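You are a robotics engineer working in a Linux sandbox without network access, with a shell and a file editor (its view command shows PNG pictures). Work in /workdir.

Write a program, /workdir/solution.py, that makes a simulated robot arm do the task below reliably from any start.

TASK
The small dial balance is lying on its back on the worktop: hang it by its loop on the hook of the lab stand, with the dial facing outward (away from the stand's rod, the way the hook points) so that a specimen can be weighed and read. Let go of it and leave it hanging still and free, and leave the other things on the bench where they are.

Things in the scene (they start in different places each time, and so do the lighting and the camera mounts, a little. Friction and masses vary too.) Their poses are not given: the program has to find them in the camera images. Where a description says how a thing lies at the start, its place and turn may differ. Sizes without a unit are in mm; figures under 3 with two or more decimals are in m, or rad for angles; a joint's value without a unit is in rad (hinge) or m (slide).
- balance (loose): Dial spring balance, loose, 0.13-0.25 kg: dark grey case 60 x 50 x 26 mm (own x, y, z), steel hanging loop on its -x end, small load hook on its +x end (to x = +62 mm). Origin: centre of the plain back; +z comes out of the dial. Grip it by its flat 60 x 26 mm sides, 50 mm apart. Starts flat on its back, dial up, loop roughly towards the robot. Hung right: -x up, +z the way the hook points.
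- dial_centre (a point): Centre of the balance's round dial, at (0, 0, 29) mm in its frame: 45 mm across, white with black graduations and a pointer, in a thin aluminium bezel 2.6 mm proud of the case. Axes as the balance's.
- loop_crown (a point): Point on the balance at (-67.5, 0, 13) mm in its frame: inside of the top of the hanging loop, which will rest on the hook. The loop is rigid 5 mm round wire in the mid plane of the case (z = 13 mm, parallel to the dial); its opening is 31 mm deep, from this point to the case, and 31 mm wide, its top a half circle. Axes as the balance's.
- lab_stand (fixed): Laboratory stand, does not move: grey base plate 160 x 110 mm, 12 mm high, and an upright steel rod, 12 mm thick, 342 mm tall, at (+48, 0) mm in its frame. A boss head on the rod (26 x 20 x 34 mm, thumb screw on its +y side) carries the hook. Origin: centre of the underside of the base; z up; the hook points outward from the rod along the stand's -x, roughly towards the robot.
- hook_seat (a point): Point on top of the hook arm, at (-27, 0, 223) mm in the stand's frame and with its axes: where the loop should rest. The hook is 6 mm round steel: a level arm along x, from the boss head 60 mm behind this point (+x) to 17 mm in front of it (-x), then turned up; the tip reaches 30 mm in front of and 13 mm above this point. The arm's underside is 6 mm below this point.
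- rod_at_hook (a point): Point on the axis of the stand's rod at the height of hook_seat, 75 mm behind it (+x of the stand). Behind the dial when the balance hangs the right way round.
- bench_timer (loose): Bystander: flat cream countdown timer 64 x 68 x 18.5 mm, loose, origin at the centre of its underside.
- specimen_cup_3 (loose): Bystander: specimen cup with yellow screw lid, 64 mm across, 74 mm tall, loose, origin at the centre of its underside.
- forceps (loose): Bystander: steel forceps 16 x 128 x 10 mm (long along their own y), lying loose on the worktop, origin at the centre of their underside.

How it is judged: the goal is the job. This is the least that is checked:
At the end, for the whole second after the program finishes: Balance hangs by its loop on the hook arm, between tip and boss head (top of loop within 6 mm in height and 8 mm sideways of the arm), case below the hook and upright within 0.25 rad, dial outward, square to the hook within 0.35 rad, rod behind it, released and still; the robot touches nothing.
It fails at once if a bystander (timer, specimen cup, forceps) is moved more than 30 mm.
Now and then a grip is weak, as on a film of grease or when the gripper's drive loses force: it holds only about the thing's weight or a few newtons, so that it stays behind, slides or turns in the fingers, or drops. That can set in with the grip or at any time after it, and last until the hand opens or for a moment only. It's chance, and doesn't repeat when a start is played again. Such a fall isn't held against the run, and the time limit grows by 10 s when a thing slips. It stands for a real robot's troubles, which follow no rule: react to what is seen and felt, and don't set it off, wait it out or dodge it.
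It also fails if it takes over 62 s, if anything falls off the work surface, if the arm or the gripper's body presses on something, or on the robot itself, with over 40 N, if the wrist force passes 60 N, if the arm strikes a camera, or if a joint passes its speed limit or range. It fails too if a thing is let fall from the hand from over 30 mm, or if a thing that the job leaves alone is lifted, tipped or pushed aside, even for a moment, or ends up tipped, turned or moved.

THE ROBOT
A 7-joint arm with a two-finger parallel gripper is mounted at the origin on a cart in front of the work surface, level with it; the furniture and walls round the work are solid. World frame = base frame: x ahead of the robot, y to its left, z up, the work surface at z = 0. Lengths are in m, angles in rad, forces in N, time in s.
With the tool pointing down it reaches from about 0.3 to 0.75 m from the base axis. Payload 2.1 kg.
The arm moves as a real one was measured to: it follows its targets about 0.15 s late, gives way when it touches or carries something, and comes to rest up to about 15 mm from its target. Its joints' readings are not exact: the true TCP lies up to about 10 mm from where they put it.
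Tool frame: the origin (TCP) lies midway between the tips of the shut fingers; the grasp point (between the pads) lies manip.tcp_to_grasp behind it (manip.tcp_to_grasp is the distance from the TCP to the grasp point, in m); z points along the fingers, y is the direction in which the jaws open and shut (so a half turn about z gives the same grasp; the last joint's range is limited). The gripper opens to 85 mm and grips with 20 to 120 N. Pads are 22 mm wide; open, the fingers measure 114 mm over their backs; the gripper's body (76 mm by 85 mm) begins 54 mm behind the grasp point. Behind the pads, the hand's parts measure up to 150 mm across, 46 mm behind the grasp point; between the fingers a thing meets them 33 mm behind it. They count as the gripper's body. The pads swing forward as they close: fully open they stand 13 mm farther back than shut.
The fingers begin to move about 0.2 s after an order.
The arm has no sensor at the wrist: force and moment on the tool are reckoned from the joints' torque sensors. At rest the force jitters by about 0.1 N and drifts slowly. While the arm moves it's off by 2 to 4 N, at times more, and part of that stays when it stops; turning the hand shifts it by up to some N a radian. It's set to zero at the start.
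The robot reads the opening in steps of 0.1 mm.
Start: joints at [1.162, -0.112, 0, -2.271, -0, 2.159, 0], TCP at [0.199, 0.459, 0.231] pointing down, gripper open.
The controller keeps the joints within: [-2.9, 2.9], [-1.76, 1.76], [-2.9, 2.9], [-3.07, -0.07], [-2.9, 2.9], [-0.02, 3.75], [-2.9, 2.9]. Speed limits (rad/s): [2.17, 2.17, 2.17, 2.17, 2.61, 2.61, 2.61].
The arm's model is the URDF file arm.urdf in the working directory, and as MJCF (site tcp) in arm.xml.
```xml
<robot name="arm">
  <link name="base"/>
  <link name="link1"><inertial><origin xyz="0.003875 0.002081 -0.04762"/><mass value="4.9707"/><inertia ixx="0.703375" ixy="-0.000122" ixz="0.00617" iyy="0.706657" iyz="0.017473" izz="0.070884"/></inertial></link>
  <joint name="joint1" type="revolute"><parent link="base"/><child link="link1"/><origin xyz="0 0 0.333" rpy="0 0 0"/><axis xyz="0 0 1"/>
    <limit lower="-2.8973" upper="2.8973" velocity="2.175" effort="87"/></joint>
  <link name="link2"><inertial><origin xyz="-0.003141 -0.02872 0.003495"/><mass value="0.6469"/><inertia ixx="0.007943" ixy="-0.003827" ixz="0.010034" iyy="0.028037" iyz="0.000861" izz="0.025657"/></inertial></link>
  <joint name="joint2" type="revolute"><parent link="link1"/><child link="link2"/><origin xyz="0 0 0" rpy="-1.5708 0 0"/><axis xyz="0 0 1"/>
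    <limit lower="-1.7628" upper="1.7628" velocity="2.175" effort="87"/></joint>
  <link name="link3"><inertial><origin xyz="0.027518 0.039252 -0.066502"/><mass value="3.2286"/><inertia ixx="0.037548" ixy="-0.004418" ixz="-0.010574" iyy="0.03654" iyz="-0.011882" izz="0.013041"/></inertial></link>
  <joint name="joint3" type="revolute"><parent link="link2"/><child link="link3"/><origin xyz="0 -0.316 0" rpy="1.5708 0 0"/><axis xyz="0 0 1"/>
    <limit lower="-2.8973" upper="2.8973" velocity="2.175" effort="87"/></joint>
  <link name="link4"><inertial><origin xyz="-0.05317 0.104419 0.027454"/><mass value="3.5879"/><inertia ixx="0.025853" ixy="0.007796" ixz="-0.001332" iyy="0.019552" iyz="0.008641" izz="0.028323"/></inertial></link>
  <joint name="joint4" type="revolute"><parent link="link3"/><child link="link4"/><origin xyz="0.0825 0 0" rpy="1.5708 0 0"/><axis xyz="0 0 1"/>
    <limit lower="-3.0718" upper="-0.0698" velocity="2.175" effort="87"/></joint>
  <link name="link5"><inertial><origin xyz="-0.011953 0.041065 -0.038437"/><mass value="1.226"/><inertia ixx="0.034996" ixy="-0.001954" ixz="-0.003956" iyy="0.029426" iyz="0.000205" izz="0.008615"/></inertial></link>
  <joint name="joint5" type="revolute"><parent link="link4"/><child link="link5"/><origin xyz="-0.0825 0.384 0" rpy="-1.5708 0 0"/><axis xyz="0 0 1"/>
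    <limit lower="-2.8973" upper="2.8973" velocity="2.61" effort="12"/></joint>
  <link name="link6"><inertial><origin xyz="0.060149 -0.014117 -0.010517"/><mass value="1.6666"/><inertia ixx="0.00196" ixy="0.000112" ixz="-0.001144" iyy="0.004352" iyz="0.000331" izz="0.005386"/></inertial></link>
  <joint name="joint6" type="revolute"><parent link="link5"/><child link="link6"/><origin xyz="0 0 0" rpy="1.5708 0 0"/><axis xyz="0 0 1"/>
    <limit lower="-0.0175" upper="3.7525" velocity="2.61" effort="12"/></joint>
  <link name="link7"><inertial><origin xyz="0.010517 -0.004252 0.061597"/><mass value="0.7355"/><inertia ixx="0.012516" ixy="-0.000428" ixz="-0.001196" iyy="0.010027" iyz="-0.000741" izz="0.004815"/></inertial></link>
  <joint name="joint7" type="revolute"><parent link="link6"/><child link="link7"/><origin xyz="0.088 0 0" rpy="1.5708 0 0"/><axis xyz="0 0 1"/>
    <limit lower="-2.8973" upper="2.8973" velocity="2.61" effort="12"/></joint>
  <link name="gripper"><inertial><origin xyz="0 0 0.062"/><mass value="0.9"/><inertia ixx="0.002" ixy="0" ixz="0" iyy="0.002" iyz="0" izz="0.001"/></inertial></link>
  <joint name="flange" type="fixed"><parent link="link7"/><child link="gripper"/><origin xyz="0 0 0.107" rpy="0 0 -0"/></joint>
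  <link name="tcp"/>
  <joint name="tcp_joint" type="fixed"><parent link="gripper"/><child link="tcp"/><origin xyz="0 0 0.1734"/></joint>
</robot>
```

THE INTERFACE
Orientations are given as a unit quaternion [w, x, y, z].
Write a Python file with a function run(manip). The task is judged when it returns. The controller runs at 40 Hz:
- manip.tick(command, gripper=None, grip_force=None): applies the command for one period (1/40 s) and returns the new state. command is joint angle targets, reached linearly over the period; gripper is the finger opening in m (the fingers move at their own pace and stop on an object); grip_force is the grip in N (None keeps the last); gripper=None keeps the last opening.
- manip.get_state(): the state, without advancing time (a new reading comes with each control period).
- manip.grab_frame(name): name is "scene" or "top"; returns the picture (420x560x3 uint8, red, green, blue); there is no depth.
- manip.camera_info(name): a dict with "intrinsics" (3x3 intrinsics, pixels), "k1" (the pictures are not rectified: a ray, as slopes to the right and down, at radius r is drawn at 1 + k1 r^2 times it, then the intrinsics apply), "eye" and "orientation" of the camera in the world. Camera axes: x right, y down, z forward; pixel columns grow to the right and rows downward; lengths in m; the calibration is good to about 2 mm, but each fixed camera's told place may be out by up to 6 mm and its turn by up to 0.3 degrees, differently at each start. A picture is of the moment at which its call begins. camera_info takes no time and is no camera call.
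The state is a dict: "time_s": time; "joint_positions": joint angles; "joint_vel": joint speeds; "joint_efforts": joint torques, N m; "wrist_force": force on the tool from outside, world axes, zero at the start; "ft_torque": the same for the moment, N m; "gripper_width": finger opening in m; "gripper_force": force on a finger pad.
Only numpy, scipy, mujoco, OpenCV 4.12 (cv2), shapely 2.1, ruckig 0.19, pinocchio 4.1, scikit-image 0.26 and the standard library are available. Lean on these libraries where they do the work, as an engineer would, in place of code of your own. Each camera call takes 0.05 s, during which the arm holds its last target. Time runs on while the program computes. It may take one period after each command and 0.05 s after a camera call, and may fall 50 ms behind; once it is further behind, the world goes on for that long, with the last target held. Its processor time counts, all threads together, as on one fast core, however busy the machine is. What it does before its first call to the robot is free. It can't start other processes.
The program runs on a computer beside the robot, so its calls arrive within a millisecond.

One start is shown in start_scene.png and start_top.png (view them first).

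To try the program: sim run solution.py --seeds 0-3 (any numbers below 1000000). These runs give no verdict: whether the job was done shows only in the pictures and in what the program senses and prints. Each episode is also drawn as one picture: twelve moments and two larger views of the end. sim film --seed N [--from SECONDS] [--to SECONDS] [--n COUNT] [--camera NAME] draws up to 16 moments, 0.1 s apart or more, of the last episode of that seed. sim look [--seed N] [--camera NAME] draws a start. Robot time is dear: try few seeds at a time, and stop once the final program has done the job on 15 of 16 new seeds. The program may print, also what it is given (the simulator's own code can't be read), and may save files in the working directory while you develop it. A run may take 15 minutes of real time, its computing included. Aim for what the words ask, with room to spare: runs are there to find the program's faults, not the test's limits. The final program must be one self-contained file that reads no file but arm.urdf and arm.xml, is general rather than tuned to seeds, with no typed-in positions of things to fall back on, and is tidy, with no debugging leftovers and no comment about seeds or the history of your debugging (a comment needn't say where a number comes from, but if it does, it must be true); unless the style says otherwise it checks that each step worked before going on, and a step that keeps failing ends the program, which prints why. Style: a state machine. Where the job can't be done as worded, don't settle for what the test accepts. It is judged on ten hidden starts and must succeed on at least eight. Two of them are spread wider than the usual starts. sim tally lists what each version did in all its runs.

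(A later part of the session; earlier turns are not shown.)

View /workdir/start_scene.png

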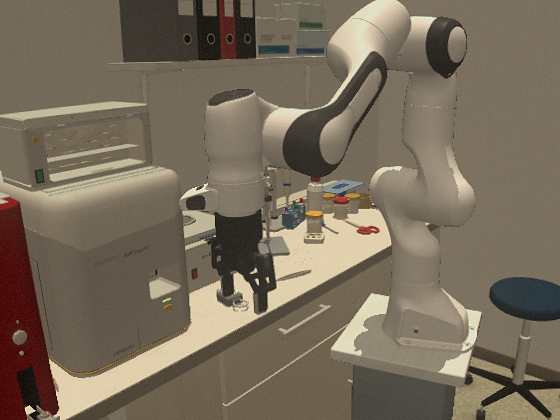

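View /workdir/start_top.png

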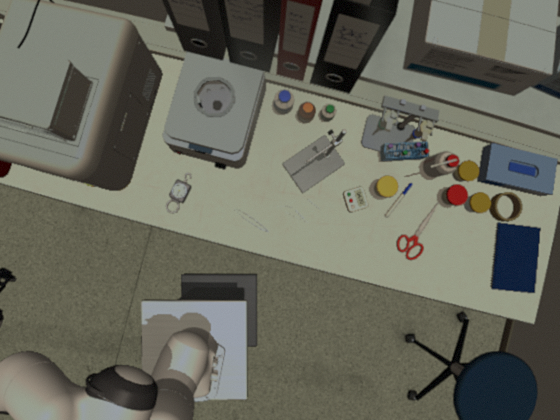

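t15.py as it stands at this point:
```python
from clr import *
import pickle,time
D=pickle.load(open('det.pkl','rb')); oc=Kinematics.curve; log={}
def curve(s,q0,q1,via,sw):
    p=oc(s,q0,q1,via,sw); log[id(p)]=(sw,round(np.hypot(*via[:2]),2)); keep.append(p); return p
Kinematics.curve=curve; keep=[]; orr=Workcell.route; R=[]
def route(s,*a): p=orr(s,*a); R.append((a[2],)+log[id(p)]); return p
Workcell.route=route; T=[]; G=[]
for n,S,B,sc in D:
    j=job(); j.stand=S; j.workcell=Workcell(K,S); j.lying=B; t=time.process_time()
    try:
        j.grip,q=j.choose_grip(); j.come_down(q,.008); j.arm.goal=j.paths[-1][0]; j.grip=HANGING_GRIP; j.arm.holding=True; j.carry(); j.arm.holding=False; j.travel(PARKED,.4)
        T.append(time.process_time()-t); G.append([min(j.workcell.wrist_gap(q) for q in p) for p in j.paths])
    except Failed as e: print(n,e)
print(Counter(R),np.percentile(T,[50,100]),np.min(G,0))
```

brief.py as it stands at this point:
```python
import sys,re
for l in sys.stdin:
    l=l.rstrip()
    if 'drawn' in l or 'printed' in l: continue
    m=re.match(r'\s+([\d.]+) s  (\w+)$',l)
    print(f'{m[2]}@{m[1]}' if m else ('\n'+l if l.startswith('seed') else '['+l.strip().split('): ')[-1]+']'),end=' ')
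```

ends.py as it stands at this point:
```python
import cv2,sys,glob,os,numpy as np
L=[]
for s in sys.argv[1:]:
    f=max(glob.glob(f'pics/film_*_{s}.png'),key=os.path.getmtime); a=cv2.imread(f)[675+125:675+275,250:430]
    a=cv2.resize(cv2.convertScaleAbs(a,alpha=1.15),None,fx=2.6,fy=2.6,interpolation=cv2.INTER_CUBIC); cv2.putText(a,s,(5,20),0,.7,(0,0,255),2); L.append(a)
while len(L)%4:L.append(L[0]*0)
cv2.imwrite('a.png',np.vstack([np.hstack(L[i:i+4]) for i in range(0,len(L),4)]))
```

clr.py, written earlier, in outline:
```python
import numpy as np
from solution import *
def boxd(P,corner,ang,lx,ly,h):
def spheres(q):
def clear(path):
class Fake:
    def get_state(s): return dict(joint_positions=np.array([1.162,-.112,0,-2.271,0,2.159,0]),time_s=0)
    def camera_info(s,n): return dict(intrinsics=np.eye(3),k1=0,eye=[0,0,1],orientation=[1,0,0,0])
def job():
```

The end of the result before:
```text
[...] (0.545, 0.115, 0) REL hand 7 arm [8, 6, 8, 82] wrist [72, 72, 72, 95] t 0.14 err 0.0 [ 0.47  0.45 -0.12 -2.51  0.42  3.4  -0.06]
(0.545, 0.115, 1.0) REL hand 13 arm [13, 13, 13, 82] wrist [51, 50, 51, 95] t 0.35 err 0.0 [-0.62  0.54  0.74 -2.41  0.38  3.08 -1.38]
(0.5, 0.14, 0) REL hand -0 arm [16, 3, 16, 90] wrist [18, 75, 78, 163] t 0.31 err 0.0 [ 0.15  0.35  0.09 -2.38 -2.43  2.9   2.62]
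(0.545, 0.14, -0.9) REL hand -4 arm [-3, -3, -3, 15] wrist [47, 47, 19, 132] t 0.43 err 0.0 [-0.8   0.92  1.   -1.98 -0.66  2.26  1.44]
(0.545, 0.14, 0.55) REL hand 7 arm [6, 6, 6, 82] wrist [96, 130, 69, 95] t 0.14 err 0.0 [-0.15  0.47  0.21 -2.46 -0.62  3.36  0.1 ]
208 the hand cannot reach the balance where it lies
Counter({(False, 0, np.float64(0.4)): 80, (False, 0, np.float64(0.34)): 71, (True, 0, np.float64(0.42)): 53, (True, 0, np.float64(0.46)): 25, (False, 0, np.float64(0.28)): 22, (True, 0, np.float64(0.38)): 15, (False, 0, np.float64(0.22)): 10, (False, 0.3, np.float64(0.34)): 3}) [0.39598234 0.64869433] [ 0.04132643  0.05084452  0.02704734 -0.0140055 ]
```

```bash
cd /workdir && cat >> t15.py <<'E'
G=np.array(G); print(np.percentile(G,[0,5,25,50],axis=0).round(3))
np.set_printoptions(precision=2,suppress=True,linewidth=200)
D=[d for d in D if d[0]!='208']
for k in(2,3):
    n,S,B,sc=D[G[:,k].argmin()]
    j=job(); j.stand=S; j.workcell=Workcell(K,S); j.lying=B
    j.grip,q=j.choose_grip(); j.come_down(q,.008); j.arm.goal=j.paths[-1][0]; j.grip=HANGING_GRIP; j.arm.holding=True; j.carry(); j.arm.holding=False; j.travel(PARKED,.4)
    p=j.paths[k]; g=[j.workcell.wrist_gap(q) for q in p]; print(n,S[:2,3],heading(S[:3,0]),[int(1e3*x) for x in g]); K.tcp(p[np.argmin(g)]); l=K.data.body('link5'); print(p[np.argmin(g)],l.xpos+WRIST_BALLS[:,:3]@l.xmat.reshape(3,3).T)
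E
python3 t15.py | tail -18
```

```text
208 the hand cannot reach the balance where it lies
Counter({(False, 0, np.float64(0.4)): 80, (False, 0, np.float64(0.34)): 71, (True, 0, np.float64(0.42)): 53, (True, 0, np.float64(0.46)): 25, (False, 0, np.float64(0.28)): 22, (True, 0, np.float64(0.38)): 15, (False, 0, np.float64(0.22)): 10, (False, 0.3, np.float64(0.34)): 3}) [0.4052126  0.71112309] [ 0.04132643  0.05084452  0.02704734 -0.0140055 ]
[[ 0.041  0.051  0.027 -0.014]
 [ 0.066  0.078  0.041 -0.005]
 [ 0.085  0.103  0.047  0.014]
 [ 0.1    0.119  0.055  0.025]]
238 [ 0.51 -0.24] -0.7379959147331042 [125, 136, 147, 144, 135, 127, 120, 113, 106, 100, 94, 88, 82, 77, 72, 67, 63, 58, 54, 50, 46, 42, 39, 36, 33, 31, 29, 28, 27, 27, 27, 27, 28, 30, 32, 34, 37, 40, 43]
[-0.15 -0.31 -0.16 -2.82 -1.54  2.8  -0.5 ] [[ 0.26 -0.09  0.4 ]
 [ 0.2  -0.06  0.35]
 [ 0.15 -0.05  0.41]
 [ 0.13 -0.05  0.49]]
273 [ 0.51 -0.29] -0.6142821857414111 [88, 79, 70, 60, 51, 42, 34, 25, 17, 10, 3, -1, -6, -10, -12, -14, -13, -11, -8, -3, 2, 9, 16, 24, 31, 39, 47, 55, 62, 69, 76, 83, 89, 95, 101, 106, 111, 116, 121]
[-0.58 -0.53  0.13 -2.95 -1.55  2.59 -0.21] [[ 0.2  -0.1   0.41]
 [ 0.15 -0.07  0.36]
 [ 0.1  -0.04  0.42]
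 [ 0.07 -0.02  0.49]]
```

```bash
cd /workdir && sim run solution.py --seeds 222,221,0 | python3 brief.py; python3 ends.py 222 221 0; sim film --seed 222 --from 2 --to 20 --n 12 --camera scene
```

```text

seed 222: ran (51.61 s, 1.93 s of it while the program computed) [{'wrist_N': 11.41, 'joint_speed': 0.77}] survey@0.0 grasp@0.0 [the grip has gone weak] park@7.5 look@11.2 grasp@11.2 lay_down@17.8 grasp@24.5 carry@31.7 align@34.7 feel@35.1 thread@40.8 seat@43.5 release@46.6 verify@48.8 [the balance hangs still on the hook] 
seed 221: stopped at 18.88 s: the arm or the gripper's body pressed on something with over 40 N (18.88 s, 1.77 s of it while the program computed) [{'wrist_N': 16.91, 'joint_speed': 0.73}] survey@0.0 grasp@0.0 lay_down@7.3 grasp@17.2 
seed 0: ran (39.99 s, 1.99 s of it while the program computed) [{'wrist_N': 11.91, 'joint_speed': 0.69}] survey@0.0 grasp@0.0 [the grip has gone weak] park@8.9 look@12.6 grasp@12.6 carry@21.2 align@23.4 feel@23.8 thread@29.2 seat@31.8 release@35.0 verify@37.2 [the balance hangs still on the hook] [3 run] picture: /workdir/pics/part_3_222.png
```

```bash
cd /workdir && sim film --seed 221 --from 4 --to 18.9 --n 16 --camera top; sim film --seed 221 --from 12 --to 18.9 --n 9 --camera scene
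```

View /workdir/pics/part_4_221.png

View /workdir/pics/part_5_221.png

```text
picture: /workdir/pics/part_4_221.png
picture: /workdir/pics/part_5_221.png
```

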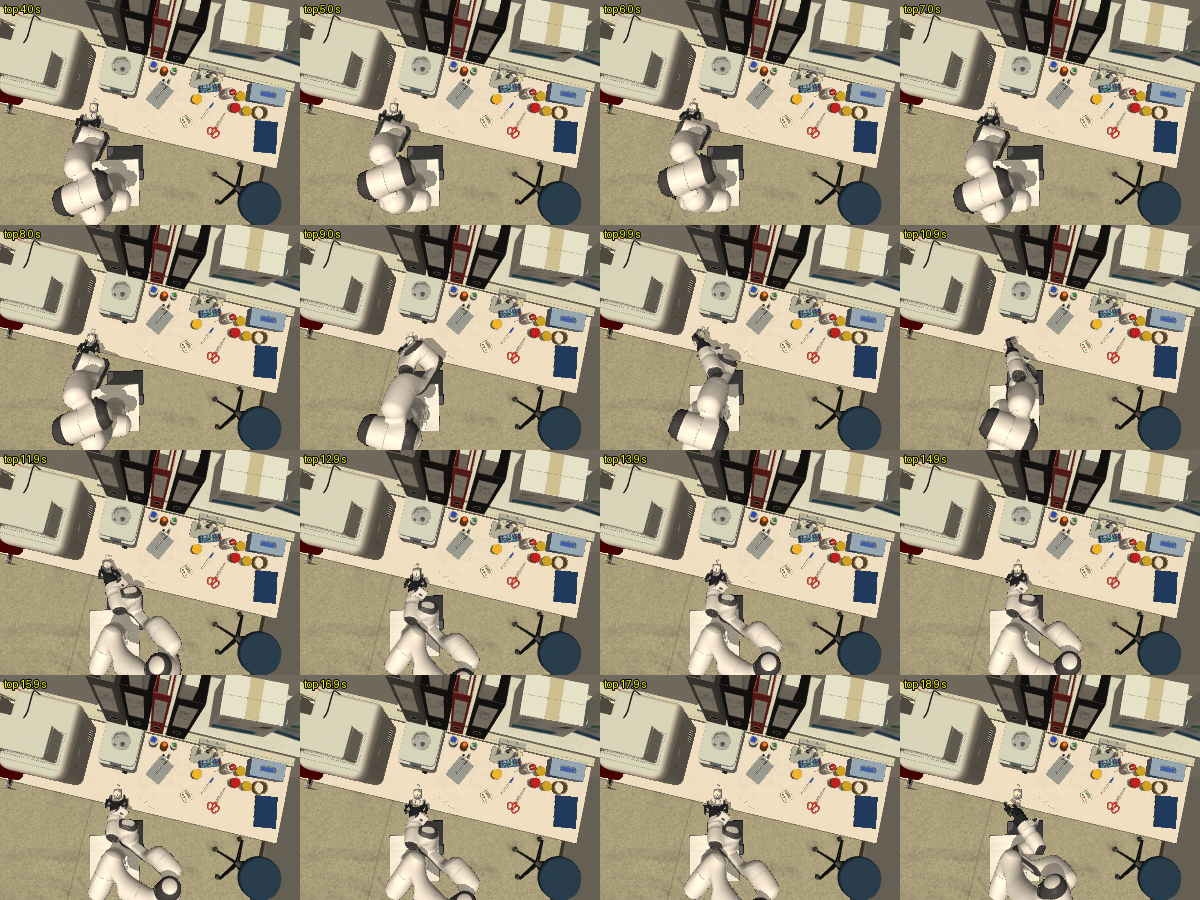

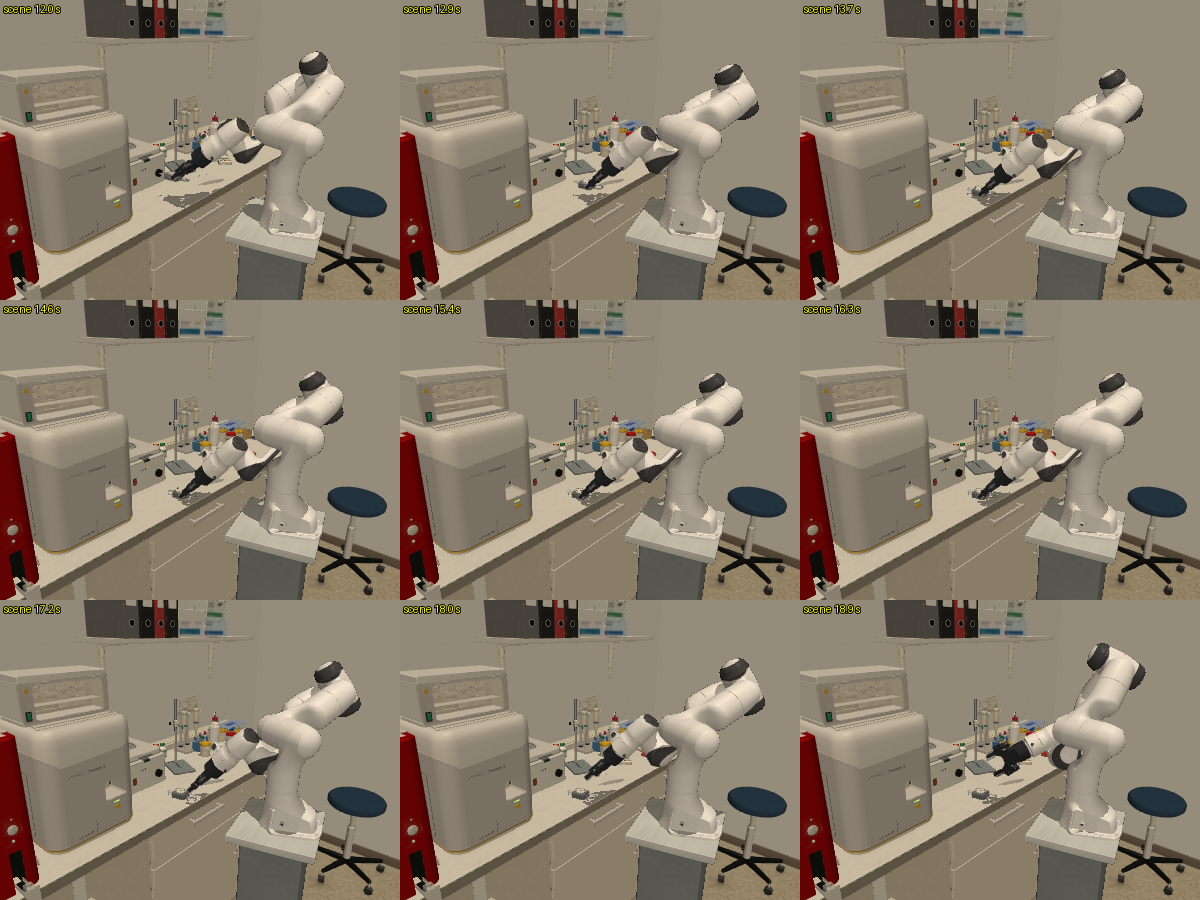

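```bash
cd /workdir && cat > t16.py <<'E'
from clr import *
import pickle,time,sys,io,contextlib
from multiprocessing import Pool
np.set_printoptions(precision=2,suppress=True,linewidth=250)
d=pickle.load(open('data/s222.pkl','rb')); cam=Camera(d['top'][0]); g=grey(d['top'][1][0]); S=find_stand(cam,g); B0,empty=find_balance(cam,g)
def one(a):
    x,y,yaw,drop=a
    j=job(); j.camera=cam; j.empty=empty; j.stand=S; w=j.workcell=Workcell(K,S); j.lying=pose((x,y,0),(0,0,yaw)); j.first_place=np.array([.48,-.03,0]) if drop else j.lying[:3,3]; t=time.process_time()
    if drop:
        j.arm.goal=PARKED
        if np.all(np.abs(apply(inverse(S),(x,y,0))[:2])<PLATE[:2]/2): j.lying[2,3]=.012
    A=j.arm; A.shift0=A.shift; A.shift=lambda v,s,u=None:(A.shift0(v*(.2 if u is pressed_up else 1),s),u is pressed_up)[1]
    A.state.update(gripper_force=70,gripper_width=.05); Q=[]; st=j.grasp; names=[]; R=[]
    tr=j.travel
    def travel(q,*a):
        r=tr(q,*a); p=j.paths[-1]; G=[w.arm_gap(q) for q in p]; R.append((int(1e3*min(G)),int(1e3*min(G[0],G[-1])),int(1e3*min(w.wrist_gap(q) for q in p)))); Q.append(q); return r
    j.travel=travel
    try:
        while st!=j.align and len(names)<5:
            names.append(st.__name__[0]); st=st()
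            if len(names)==1: lean=np.arcsin(j.grip[0,2])
    except Failed as e: return 'F',f"{np.array(a)} {names} {e} {time.process_time()-t:.1f}"
    bad=any(r[0]<min(r[1],15)-6 or r[2]<12 for r in R)
    return ('B' if bad else 'R' if len(names)>2 else 'ok'),f"{np.array(a)} {''.join(names)} lean {lean:.2f} {R} t {time.process_time()-t:.1f} {Q[0]} {Q[1]}"
rng=np.random.default_rng(0)
for nm,L in(('start',[(x,y,yaw,0) for y in(0,.06,.1,.115,.13) for x in(.47,.49,.515,.54) for yaw in(-.9,-.55,-.25,0,.25,.55,1.)]),('drop',[(*apply(S,(rng.uniform(-.17,-.04),rng.uniform(-.06,.06),0))[:2],rng.uniform(-3.14,3.14),1) for _ in range(80)])):
    r=Pool(4).map(one,L); print(nm,Counter(k for k,_ in r))
    for k,s in r:
        if k in sys.argv[1]: print(k,s)
E
python3 t16.py FBR | cut -c1-230
```

```text
start Counter({'ok': 99, 'R': 35, 'B': 3, 'F': 3})
R [0.52 0.   1.   0.  ] glgc lean 0.45 [(14, 14, 114), (14, 14, 61), (21, 40, 21), (40, 63, 40)] t 1.0 [-0.06  0.18 -0.03 -2.45  0.99  2.65 -1.97] [-0.54  0.02  0.29 -2.98 -0.28  3.46  0.03]
R [ 0.54  0.   -0.9   0.  ] glgc lean 0.45 [(16, 16, 103), (16, 16, 54), (21, 40, 21), (40, 63, 40)] t 0.9 [ 0.02  0.22  0.04 -2.4  -1.02  2.7   1.88] [-0.54  0.02  0.29 -2.98 -0.28  3.46  0.03]
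R [0.54 0.   0.55 0.  ] glgc lean 0.45 [(10, 10, 104), (10, 10, 61), (21, 40, 21), (40, 63, 40)] t 0.8 [ 0.05  0.21 -0.01 -2.45  1.27  2.91 -1.72] [-0.54  0.02  0.29 -2.98 -0.28  3.46  0.03]
B [0.54 0.   1.   0.  ] glgc lean 0.90 [(11, 11, 104), (9, 11, 43), (9, 55, 9), (48, 63, 48)] t 1.6 [-0.38  0.36 -0.01 -2.37  1.42  2.24 -2.62] [-1.32  0.4   1.33 -2.86 -2.8   2.35  2.58]
R [ 0.54  0.06 -0.9   0.  ] glgc lean 0.15 [(23, 23, 45), (23, 23, 45), (37, 71, 37), (40, 63, 40)] t 0.8 [ 0.15  0.25 -0.01 -2.32 -0.27  2.63  1.27] [-0.14 -0.04  0.   -2.78  0.1   2.89 -0.23]
R [0.54 0.06 1.   0.  ] glgc lean 0.45 [(4, 4, 79), (4, 4, 61), (21, 40, 21), (40, 63, 40)] t 0.8 [ 0.09  0.23 -0.04 -2.39  1.02  2.7  -1.87] [-0.54  0.02  0.29 -2.98 -0.28  3.46  0.03]
R [ 0.49  0.1  -0.9   0.  ] glgc lean 0.00 [(36, 36, 47), (36, 36, 47), (45, 71, 45), (40, 63, 40)] t 0.8 [ 0.06  0.18  0.13 -2.4  -0.05  2.58  1.14] [-0.14  0.   -0.   -2.65 -0.    2.66 -0.14]
R [ 0.52  0.1  -0.9   0.  ] glgc lean 0.00 [(30, 30, 39), (30, 30, 39), (45, 71, 45), (40, 63, 40)] t 0.7 [-0.35  0.28  0.53 -2.31 -0.25  2.54  1.27] [-0.14  0.   -0.   -2.65 -0.    2.66 -0.14]
R [ 0.54  0.1  -0.9   0.  ] glgc lean 0.00 [(23, 24, 38), (24, 24, 38), (45, 71, 45), (40, 63, 40)] t 0.8 [-0.62  0.42  0.8  -2.21 -0.49  2.45  1.42] [-0.14  0.   -0.   -2.65 -0.    2.66 -0.14]
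R [ 0.54  0.1  -0.55  0.  ] glgc lean 0.00 [(15, 15, 38), (15, 15, 38), (45, 71, 45), (40, 63, 40)] t 0.9 [-0.62  0.42  0.8  -2.21 -0.49  2.45  1.07] [-0.14  0.   -0.   -2.65 -0.    2.66 -0.14]
R [0.54 0.1  1.   0.  ] glgc lean 0.45 [(14, 14, 52), (14, 14, 52), (21, 40, 21), (40, 63, 40)] t 1.0 [-0.63  0.31  0.76 -2.44  0.64  2.9  -1.54] [-0.54  0.02  0.29 -2.98 -0.28  3.46  0.03]
R [ 0.47  0.12 -0.9   0.  ] glgc lean 0.00 [(27, 27, 60), (27, 27, 60), (45, 71, 45), (40, 63, 40)] t 0.7 [ 0.24  0.14 -0.   -2.46  0.    2.6   1.14] [-0.14  0.   -0.   -2.65 -0.    2.66 -0.14]
R [ 0.47  0.12 -0.55  0.  ] glgc lean -0.30 [(24, 24, 42), (24, 24, 42), (66, 66, 75), (51, 63, 51)] t 0.9 [-0.81  0.48  0.97 -2.22 -0.26  2.25  0.89] [-0.19  0.17  0.   -2.38  0.12  2.26  0.24]
R [ 0.49  0.12 -0.9   0.  ] glgc lean -0.15 [(28, 28, 39), (28, 28, 39), (52, 72, 52), (40, 63, 40)] t 0.8 [-0.6   0.31  0.77 -2.32 -0.14  2.47  1.17] [-0.13  0.08 -0.   -2.51 -0.03  2.44 -0.11]
R [ 0.49  0.12 -0.55  0.  ] glgc lean -0.30 [(19, 19, 43), (19, 19, 43), (66, 66, 75), (51, 63, 51)] t 1.0 [-0.84  0.58  1.01 -2.14 -0.37  2.2   0.96] [-0.19  0.17  0.   -2.38  0.12  2.26  0.24]
R [ 0.49  0.12 -0.25  0.  ] glgc lean 0.00 [(11, 11, 45), (11, 11, 45), (45, 71, 45), (40, 63, 40)] t 0.7 [ 0.01  0.19  0.21 -2.39 -0.08  2.58  0.54] [-0.14  0.   -0.   -2.65 -0.    2.66 -0.14]
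R [ 0.52  0.12 -0.9   0.  ] glgc lean -0.30 [(27, 27, 44), (27, 27, 39), (66, 66, 75), (51, 63, 51)] t 0.9 [-0.74  0.51  0.87 -2.14 -0.18  2.31  1.14] [-0.19  0.17  0.   -2.38  0.12  2.26  0.24]
R [ 0.52  0.12 -0.55  0.  ] glgc lean -0.30 [(13, 13, 45), (13, 13, 45), (66, 66, 75), (51, 63, 51)] t 1.0 [-0.84  0.71  1.05 -2.04 -0.48  2.12  1.02] [-0.19  0.17  0.   -2.38  0.12  2.26  0.24]
R [ 0.52  0.12 -0.25  0.  ] glgc lean 0.00 [(4, 4, 39), (4, 4, 39), (45, 71, 45), (40, 63, 40)] t 0.7 [-0.46  0.31  0.67 -2.29 -0.34  2.52  0.71] [-0.14  0.   -0.   -2.65 -0.    2.66 -0.14]
R [0.52 0.12 0.   0.  ] glgc lean 0.45 [(15, 15, 99), (15, 15, 59), (21, 40, 21), (40, 63, 40)] t 0.8 [ 0.65  0.22 -0.28 -2.64  0.54  3.32 -0.16] [-0.54  0.02  0.29 -2.98 -0.28  3.46  0.03]
R [ 0.54  0.12 -0.9   0.  ] glgc lean -0.15 [(15, 15, 42), (15, 15, 42), (64, 64, 64), (46, 63, 46)] t 0.9 [-0.81  0.61  1.   -2.12 -0.52  2.32  1.4 ] [ 0.06  0.14  0.   -2.42  0.01  2.41  0.05]
R [ 0.54  0.12 -0.55  0.  ] glgc lean -0.15 [(4, 4, 43), (4, 4, 43), (64, 64, 64), (46, 63, 46)] t 1.0 [-0.87  0.74  1.11 -2.05 -0.69  2.18  1.18] [ 0.06  0.14  0.   -2.42  0.01  2.41  0.05]
R [ 0.54  0.12 -0.25  0.  ] glgc lean 0.00 [(-1, -1, 39), (-1, -1, 39), (53, 86, 53), (51, 63, 51)] t 0.8 [-0.74  0.52  0.95 -2.18 -0.64  2.39  0.89] [-0.13  0.08 -0.01 -2.56  0.    2.63 -0.13]
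R [0.54 0.12 0.   0.  ] glgc lean 0.45 [(9, 9, 74), (9, 9, 74), (25, 65, 25), (51, 63, 51)] t 0.8 [ 0.66  0.26 -0.31 -2.57  0.51  3.28 -0.14] [-0.33  0.07  0.08 -2.89 -0.32  3.42  0.08]
R [ 0.47  0.13 -0.9   0.  ] glgc lean -0.30 [(24, 24, 41), (24, 24, 38), (66, 66, 75), (51, 63, 51)] t 0.7 [-0.76  0.39  0.91 -2.3  -0.07  2.39  1.09] [-0.19  0.17  0.   -2.38  0.12  2.26  0.24]
R [ 0.47  0.13 -0.55  0.  ] glgc lean -0.45 [(12, 12, 46), (12, 12, 43), (48, 48, 65), (43, 63, 43)] t 0.9 [-0.86  0.69  1.05 -2.08 -0.33  2.07  0.95] [-0.31  0.21  0.01 -2.34  0.37  2.17  0.48]
R [ 0.47  0.13 -0.25  0.  ] glgc lean 0.60 [(31, 31, 68), (31, 31, 71), (54, 64, 54), (37, 58, 37)] t 0.8 [ 1.31  0.33 -0.57 -2.8   0.9   3.57  0.14] [ 0.44 -0.05 -0.58 -2.76  2.72  2.97 -2.85]
R [ 0.49  0.13 -0.9   0.  ] glgc lean -0.45 [(24, 24, 47), (24, 24, 47), (51, 51, 117), (49, 53, 49)] t 0.8 [-0.7   0.5   0.82 -2.15  0.02  2.25  0.98] [-0.18  0.14  0.01 -2.47  0.69  2.4   0.83]
R [ 0.49  0.13 -0.55  0.  ] glgc lean -0.30 [(4, 4, 45), (4, 4, 45), (42, 54, 49), (47, 63, 47)] t 1.0 [-0.91  0.71  1.13 -2.12 -0.52  2.15  1.09] [-0.07  0.22  0.13 -2.31  0.18  2.26  0.45]
R [ 0.49  0.13 -0.25  0.  ] glgc lean 0.00 [(-3, -3, 44), (-3, -3, 44), (53, 86, 53), (51, 63, 51)] t 0.8 [-0.04  0.21  0.29 -2.38 -0.11  2.57  0.59] [-0.13  0.08 -0.01 -2.56  0.    2.63 -0.13]
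B [0.49 0.13 0.   0.  ] glgc lean 0.60 [(11, 30, 11), (30, 30, 72), (68, 89, 68), (48, 63, 48)] t 0.7 [ 0.16  0.13  0.06 -2.55 -2.38  2.96  2.57] [ 0.31  0.02 -0.41 -2.68  2.74  2.97 -2.82]
R [ 0.52  0.13 -0.9   0.  ] glgc lean -0.30 [(13, 13, 45), (13, 13, 45), (42, 54, 49), (47, 63, 47)] t 1.0 [-0.83  0.61  1.   -2.13 -0.33  2.29  1.27] [-0.07  0.22  0.13 -2.31  0.18  2.26  0.45]
R [ 0.52  0.13 -0.55  0.  ] glgc lean -0.30 [(-1, -1, 46), (-1, -1, 46), (42, 54, 49), (47, 63, 47)] t 1.0 [-0.91  0.85  1.17 -2.01 -0.65  2.05  1.16] [-0.07  0.22  0.13 -2.31  0.18  2.26  0.45]
F [ 0.52  0.13 -0.25  0.  ] ['g'] the hand cannot reach the balance where it lies 0.0
R [0.52 0.13 0.   0.  ] glgc lean 0.45 [(1, 1, 97), (1, 1, 83), (41, 70, 41), (49, 63, 49)] t 0.5 [ 0.74  0.23 -0.31 -2.62  0.62  3.31 -0.19] [-0.18  0.06  0.06 -2.91 -0.15  3.42  0.03]
R [0.52 0.13 0.25 0.  ] glgc lean 0.60 [(32, 32, 61), (32, 32, 61), (69, 100, 69), (47, 63, 47)] t 0.7 [ 1.01  0.25 -0.64 -2.45  2.65  3.03 -2.46] [ 0.74  0.03 -0.77 -2.68  2.83  2.99 -2.85]
R [ 0.54  0.13 -0.9   0.  ] glgc lean -0.30 [(7, 7, 46), (7, 7, 46), (42, 54, 49), (47, 63, 47)] t 1.1 [-0.83  0.72  1.03 -2.03 -0.44  2.22  1.33] [-0.07  0.22  0.13 -2.31  0.18  2.26  0.45]
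F [ 0.54  0.13 -0.55  0.  ] ['g'] the hand cannot reach the balance where it lies 0.0
F [ 0.54  0.13 -0.25  0.  ] ['g'] the hand cannot reach the balance where it lies 0.0
B [0.54 0.13 0.   0.  ] glgc lean 0.75 [(6, 12, 29), (-20, 12, 20), (-94, 15, -86), (46, 63, 46)] t 1.1 [ 0.04  0.21  0.22 -2.51 -2.55  2.77  2.74] [-2.16  1.28  1.19 -2.94 -2.64  2.36  1.21]
R [0.54 0.13 0.25 0.  ] glgc lean 0.45 [(4, 4, 101), (4, 4, 77), (41, 70, 41), (49, 63, 49)] t 0.8 [ 0.2   0.24  0.04 -2.59  0.01  3.28 -0.03] [-0.18  0.06  0.06 -2.91 -0.15  3.42  0.03]
drop Counter({'R': 46, 'ok': 32, 'B': 2})
R [ 0.44 -0.33 -2.88  1.  ] glgc lean -0.30 [(39, 39, 105), (39, 39, 105), (48, 65, 48), (40, 63, 40)] t 0.6 [-0.61  0.24 -0.07 -2.37  0.65  2.71 -1.52] [ 0.74  0.27 -0.85 -2.35  0.22  2.22  2.85]
R [ 0.41 -0.23  2.59  1.  ] glgc lean 0.00 [(38, 38, 120), (38, 38, 153), (47, 71, 47), (40, 63, 40)] t 0.6 [-0.51  0.1  -0.   -2.52  0.    2.62  0.04] [ 0.52  0.01 -0.67 -2.64  0.13  2.65  2.85]
R [ 0.46 -0.28  0.27  1.  ] glgc lean -0.45 [(16, 33, 93), (33, 33, 93), (48, 48, 65), (43, 63, 43)] t 0.8 [-0.4   0.5  -0.02 -1.87 -0.3   2.   -0.52] [-0.31  0.21  0.01 -2.34  0.37  2.17  0.48]
B [ 0.51 -0.3  -3.12  1.  ] gc lean 0.35 [(-8, 16, 72), (16, 16, 59)] t 0.4 [-0.12  0.6  -0.4  -1.73  0.06  1.98  2.6 ] [-1.02 -0.1   0.44 -2.57 -2.73  2.87 -0.26]
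R [ 0.41 -0.29 -2.96  1.  ] glgc lean -0.30 [(52, 52, 121), (52, 52, 111), (48, 65, 48), (40, 63, 40)] t 0.6 [-0.54  0.13 -0.08 -2.53  0.74  2.8  -1.49] [ 0.74  0.27 -0.85 -2.35  0.22  2.22  2.85]
R [ 0.44 -0.31  3.12  1.  ] glgc lean -0.30 [(35, 35, 119), (35, 35, 111), (48, 65, 48), (40, 63, 40)] t 0.5 [-0.5   0.21 -0.11 -2.43  0.7   2.84 -1.23] [ 0.74  0.27 -0.85 -2.35  0.22  2.22  2.85]
R [ 0.5  -0.31  0.94  1.  ] glgc lean -0.45 [(15, 33, 103), (33, 33, 103), (48, 48, 65), (43, 63, 43)] t 0.8 [-0.37  0.45 -0.03 -1.96 -0.54  2.22 -0.97] [-0.31  0.21  0.01 -2.34  0.37  2.17  0.48]
R [ 0.45 -0.32 -2.29  1.  ] glgc lean -0.45 [(40, 40, 97), (40, 40, 82), (47, 47, 66), (56, 63, 56)] t 0.8 [-1.33  0.4   0.57 -2.2   0.39  2.47 -1.96] [ 0.19  0.25 -0.21 -2.28 -0.21  2.12  2.74]
R [ 0.46 -0.25  2.73  1.  ] glgc lean -0.30 [(35, 35, 113), (35, 35, 111), (48, 65, 48), (40, 63, 40)] t 0.5 [-0.56  0.17  0.07 -2.57  0.14  3.04 -0.22] [ 0.74  0.27 -0.85 -2.35  0.22  2.22  2.85]
R [ 0.42 -0.23  1.8   1.  ] glgc lean 0.00 [(59, 59, 120), (59, 59, 154), (47, 71, 47), (40, 63, 40)] t 0.6 [-0.51  0.12 -0.   -2.49  0.    2.61  0.83] [ 0.52  0.01 -0.67 -2.64  0.13  2.65  2.85]
R [ 0.45 -0.34 -2.81  1.  ] glgc lean -0.30 [(29, 29, 104), (29, 29, 104), (48, 65, 48), (40, 63, 40)] t 0.6 [-0.75  0.26  0.04 -2.29  0.54  2.64 -1.5 ] [ 0.74  0.27 -0.85 -2.35  0.22  2.22  2.85]
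R [ 0.41 -0.32 -2.57  1.  ] glgc lean -0.15 [(42, 42, 121), (42, 42, 122), (52, 72, 52), (40, 63, 40)] t 0.6 [-0.7   0.2   0.   -2.38  0.29  2.61  1.62] [-0.13  0.08 -0.   -2.51 -0.03  2.44 -0.11]
R [ 0.43 -0.32  1.08  1.  ] glgc lean 0.30 [(29, 29, 97), (29, 29, 97), (43, 72, 43), (40, 63, 40)] t 0.8 [-1.09  0.34  0.35 -2.19  0.27  2.41  1.1 ] [-0.57 -0.05  0.51 -2.88  0.34  3.12  2.75]
R [ 0.4  -0.25  2.68  1.  ] glgc lean -0.15 [(57, 57, 113), (57, 57, 130), (40, 71, 40), (40, 63, 40)] t 0.5 [-0.55  0.08 -0.01 -2.62  0.06  2.84 -0.15] [ 0.79  0.15 -0.92 -2.5   0.18  2.42  2.85]
R [ 0.44 -0.28  3.11  1.  ] glgc lean -0.30 [(37, 37, 121), (37, 37, 111), (48, 65, 48), (40, 63, 40)] t 0.6 [-0.49  0.16 -0.05 -2.52  0.72  2.9  -1.19] [ 0.74  0.27 -0.85 -2.35  0.22  2.22  2.85]
R [ 0.48 -0.33  1.62  1.  ] glgc lean -0.60 [(60, 63, 112), (42, 50, 120), (47, 47, 113), (47, 63, 47)] t 0.6 [-0.47  0.29  0.04 -2.3  -1.19  2.56  2.14] [-0.46  0.24 -0.02 -2.38  0.67  2.19 -2.57]
R [ 0.44 -0.29  1.79  1.  ] glgc lean -0.30 [(42, 42, 108), (42, 42, 111), (48, 65, 48), (40, 63, 40)] t 0.5 [-0.67  0.19  0.09 -2.45 -0.71  2.79  1.42] [ 0.74  0.27 -0.85 -2.35  0.22  2.22  2.85]
R [ 0.44 -0.27  1.33  1.  ] glgc lean -0.15 [(35, 35, 121), (35, 35, 130), (40, 71, 40), (40, 63, 40)] t 0.5 [-0.49  0.21 -0.01 -2.37 -0.28  2.6   1.56] [ 0.79  0.15 -0.92 -2.5   0.18  2.42  2.85]
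R [ 0.46 -0.36  1.44  1.  ] glgc lean 0.30 [(31, 31, 96), (31, 31, 96), (43, 72, 43), (40, 63, 40)] t 0.8 [-1.54  0.67  0.86 -1.88 -0.3   2.15  1.14] [-0.57 -0.05  0.51 -2.88  0.34  3.12  2.75]
B [ 0.51 -0.27  2.87  1.  ] gc lean 0.35 [(-10, 26, 72), (24, 24, 72)] t 0.4 [ 0.01  0.67 -0.56 -1.71  0.28  1.93  2.76] [-1.02 -0.1   0.44 -2.57 -2.73  2.87 -0.26]
R [ 0.43 -0.22  2.45  1.  ] glgc lean -0.15 [(58, 58, 112), (58, 58, 130), (40, 71, 40), (40, 63, 40)] t 0.5 [-0.48  0.1   0.01 -2.59 -0.11  2.83  0.32] [ 0.79  0.15 -0.92 -2.5   0.18  2.42  2.85]
R [ 0.47 -0.32 -1.68  1.  ] glgc lean 0.60 [(60, 60, 119), (58, 60, 131), (54, 64, 54), (37, 58, 37)] t 0.7 [-0.39  0.3   0.01 -2.28 -1.06  2.46  2.19] [ 0.44 -0.05 -0.58 -2.76  2.72  2.97 -2.85]
R [ 0.44 -0.3   2.71  1.  ] glgc lean -0.30 [(42, 42, 117), (42, 42, 111), (48, 65, 48), (40, 63, 40)] t 0.5 [-0.73  0.18  0.14 -2.55  0.22  3.02 -0.38] [ 0.74  0.27 -0.85 -2.35  0.22  2.22  2.85]
R [ 0.47 -0.31  2.69  1.  ] glgc lean -0.45 [(33, 33, 93), (33, 33, 82), (47, 47, 66), (56, 63, 56)] t 0.5 [-0.95  0.23  0.27 -2.56 -0.36  3.24  0.11] [ 0.19  0.25 -0.21 -2.28 -0.21  2.12  2.74]
R [ 0.42 -0.29  2.93  1.  ] glgc lean -0.15 [(36, 36, 120), (36, 36, 130), (40, 71, 40), (40, 63, 40)] t 0.5 [-0.63  0.15  0.01 -2.5   0.17  2.79 -0.56] [ 0.79  0.15 -0.92 -2.5   0.18  2.42  2.85]
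R [ 0.46 -0.35 -2.36  1.  ] glgc lean -0.30 [(28, 28, 98), (28, 28, 98), (66, 66, 75), (51, 63, 51)] t 0.8 [-1.24  0.39  0.51 -2.13  0.18  2.48  1.44] [-0.19  0.17  0.   -2.38  0.12  2.26  0.24]
R [ 0.47 -0.31 -1.33  1.  ] glgc lean 0.45 [(30, 30, 104), (30, 30, 52), (21, 40, 21), (40, 63, 40)] t 0.8 [-0.58  0.24  0.04 -2.36 -1.01  2.76  1.7 ] [-0.54  0.02  0.29 -2.98 -0.28  3.46  0.03]
R [ 0.45 -0.26  0.79  1.  ] glgc lean -0.15 [(34, 34, 117), (34, 34, 123), (52, 72, 52), (40, 63, 40)] t 0.6 [-0.39  0.25 -0.08 -2.29 -0.2   2.48 -1.1 ] [-0.13  0.08 -0.   -2.51 -0.03  2.44 -0.11]
R [ 0.48 -0.34  0.33  1.  ] glgc lean 0.45 [(26, 26, 99), (26, 26, 51), (21, 40, 21), (40, 63, 40)] t 0.9 [-1.23  0.34  0.53 -2.28  0.59  2.73 -1.6 ] [-0.54  0.02  0.29 -2.98 -0.28  3.46  0.03]
R [ 0.47 -0.33  2.07  1.  ] glgc lean -0.60 [(73, 73, 95), (50, 50, 127), (47, 47, 113), (47, 63, 47)] t 0.6 [ 0.03  0.38 -0.26 -2.51  1.17  3.53 -0.33] [-0.46  0.24 -0.02 -2.38  0.67  2.19 -2.57]
R [ 0.44 -0.33  1.27  1.  ] glgc lean 0.30 [(24, 25, 95), (25, 25, 95), (43, 72, 43), (40, 63, 40)] t 0.9 [-1.38  0.46  0.65 -2.1  -0.    2.34  1.11] [-0.57 -0.05  0.51 -2.88  0.34  3.12  2.75]
R [ 0.46 -0.36  2.29  1.  ] glgc lean -0.60 [(63, 63, 88), (50, 50, 128), (47, 47, 113), (47, 63, 47)] t 0.6 [-0.4   0.31 -0.1  -2.64  0.44  3.55 -0.09] [-0.46  0.24 -0.02 -2.38  0.67  2.19 -2.57]
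R [ 0.47 -0.25  1.73  1.  ] glgc lean -0.15 [(49, 49, 120), (49, 49, 130), (40, 71, 40), (40, 63, 40)] t 0.5 [-0.46  0.22 -0.   -2.38 -0.27  2.67  1.19] [ 0.79  0.15 -0.92 -2.5   0.18  2.42  2.85]
R [ 0.4  -0.3   2.28  1.  ] glgc lean -0.15 [(49, 49, 117), (49, 49, 130), (40, 71, 40), (40, 63, 40)] t 0.5 [-0.65  0.14  0.   -2.53 -0.1   2.81  0.31] [ 0.79  0.15 -0.92 -2.5   0.18  2.42  2.85]
R [ 0.48 -0.32 -0.98  1.  ] glgc lean 0.60 [(71, 71, 97), (71, 71, 137), (54, 64, 54), (37, 58, 37)] t 0.7 [-0.07  0.35 -0.18 -2.54  1.    3.54 -0.29] [ 0.44 -0.05 -0.58 -2.76  2.72  2.97 -2.85]
R [ 0.48 -0.35 -1.99  1.  ] glgc lean -0.45 [(26, 26, 92), (26, 26, 92), (48, 48, 65), (43, 63, 43)] t 0.8 [-1.51  0.65  0.8  -1.91 -0.04  2.23  1.23] [-0.31  0.21  0.01 -2.34  0.37  2.17  0.48]
R [ 0.5  -0.29  1.05  1.  ] glgc lean -0.30 [(28, 33, 106), (33, 33, 106), (48, 65, 48), (40, 63, 40)] t 0.7 [-0.41  0.36 -0.02 -2.08 -0.43  2.37  1.98] [ 0.74  0.27 -0.85 -2.35  0.22  2.22  2.85]
R [ 0.52 -0.29  1.56  1.  ] glgc lean -0.30 [(35, 41, 108), (41, 41, 108), (66, 66, 75), (51, 63, 51)] t 0.7 [-0.45  0.32  0.01 -2.18 -0.53  2.57 -1.56] [-0.19  0.17  0.   -2.38  0.12  2.26  0.24]
R [ 0.46 -0.35 -2.25  1.  ] glgc lean -0.30 [(26, 26, 99), (26, 26, 99), (66, 66, 75), (51, 63, 51)] t 0.8 [-1.26  0.4   0.53 -2.12  0.15  2.44  1.37] [-0.19  0.17  0.   -2.38  0.12  2.26  0.24]
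R [ 0.45 -0.25  0.39  1.  ] glgc lean -0.15 [(36, 36, 119), (36, 36, 119), (52, 72, 52), (40, 63, 40)] t 0.6 [-0.45  0.27 -0.   -2.24 -0.17  2.4  -0.71] [-0.13  0.08 -0.   -2.51 -0.03  2.44 -0.11]
R [ 0.41 -0.34  3.03  1.  ] glgc lean -0.15 [(40, 40, 121), (40, 40, 124), (40, 71, 40), (40, 63, 40)] t 0.7 [-0.76  0.21  0.05 -2.4   0.18  2.73 -0.75] [ 0.79  0.15 -0.92 -2.5   0.18  2.42  2.85]
R [ 0.41 -0.35  1.71  1.  ] glgc lean 0.15 [(31, 31, 93), (31, 31, 93), (37, 71, 37), (40, 63, 40)] t 1.0 [-1.02  0.35  0.29 -2.14 -0.    2.36  0.69] [-0.03 -0.04 -0.11 -2.78  0.15  2.89  2.85]
R [ 0.5  -0.32 -1.13  1.  ] glgc lean 0.60 [(65, 66, 65), (56, 66, 121), (54, 64, 54), (37, 58, 37)] t 0.7 [-0.53  0.25 -0.   -2.38 -1.6   2.82  2.11] [ 0.44 -0.05 -0.58 -2.76  2.72  2.97 -2.85]
R [ 0.45 -0.29  2.9   1.  ] glgc lean -0.45 [(56, 56, 63), (53, 56, 82), (47, 47, 66), (56, 63, 56)] t 0.6 [-1.26  0.28  0.47 -2.57 -0.8   3.28  0.23] [ 0.19  0.25 -0.21 -2.28 -0.21  2.12  2.74]
R [ 0.48 -0.32  2.59  1.  ] glgc lean -0.60 [(65, 70, 65), (50, 50, 128), (47, 47, 113), (47, 63, 47)] t 0.6 [-0.71  0.28  0.08 -2.7  -0.07  3.57 -0.02] [-0.46  0.24 -0.02 -2.38  0.67  2.19 -2.57]
R [ 0.44 -0.33  1.32  1.  ] glgc lean 0.45 [(39, 39, 96), (39, 39, 96), (57, 71, 57), (40, 63, 40)] t 0.9 [-1.55  0.62  0.82 -1.99 -0.07  2.2   1.08] [ 0.08  0.05 -0.08 -2.59  2.47  3.18  0.67]
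R [ 0.43 -0.29  1.82  1.  ] glgc lean -0.30 [(46, 46, 104), (46, 46, 111), (48, 65, 48), (40, 63, 40)] t 0.6 [-0.64  0.18  0.06 -2.48 -0.71  2.81  1.39] [ 0.74  0.27 -0.85 -2.35  0.22  2.22  2.85]
R [ 0.47 -0.32  3.07  1.  ] glgc lean -0.45 [(28, 28, 112), (28, 28, 82), (47, 47, 66), (56, 63, 56)] t 0.5 [-0.55  0.23 -0.02 -2.4   1.13  2.91 -1.56] [ 0.19  0.25 -0.21 -2.28 -0.21  2.12  2.74]
```

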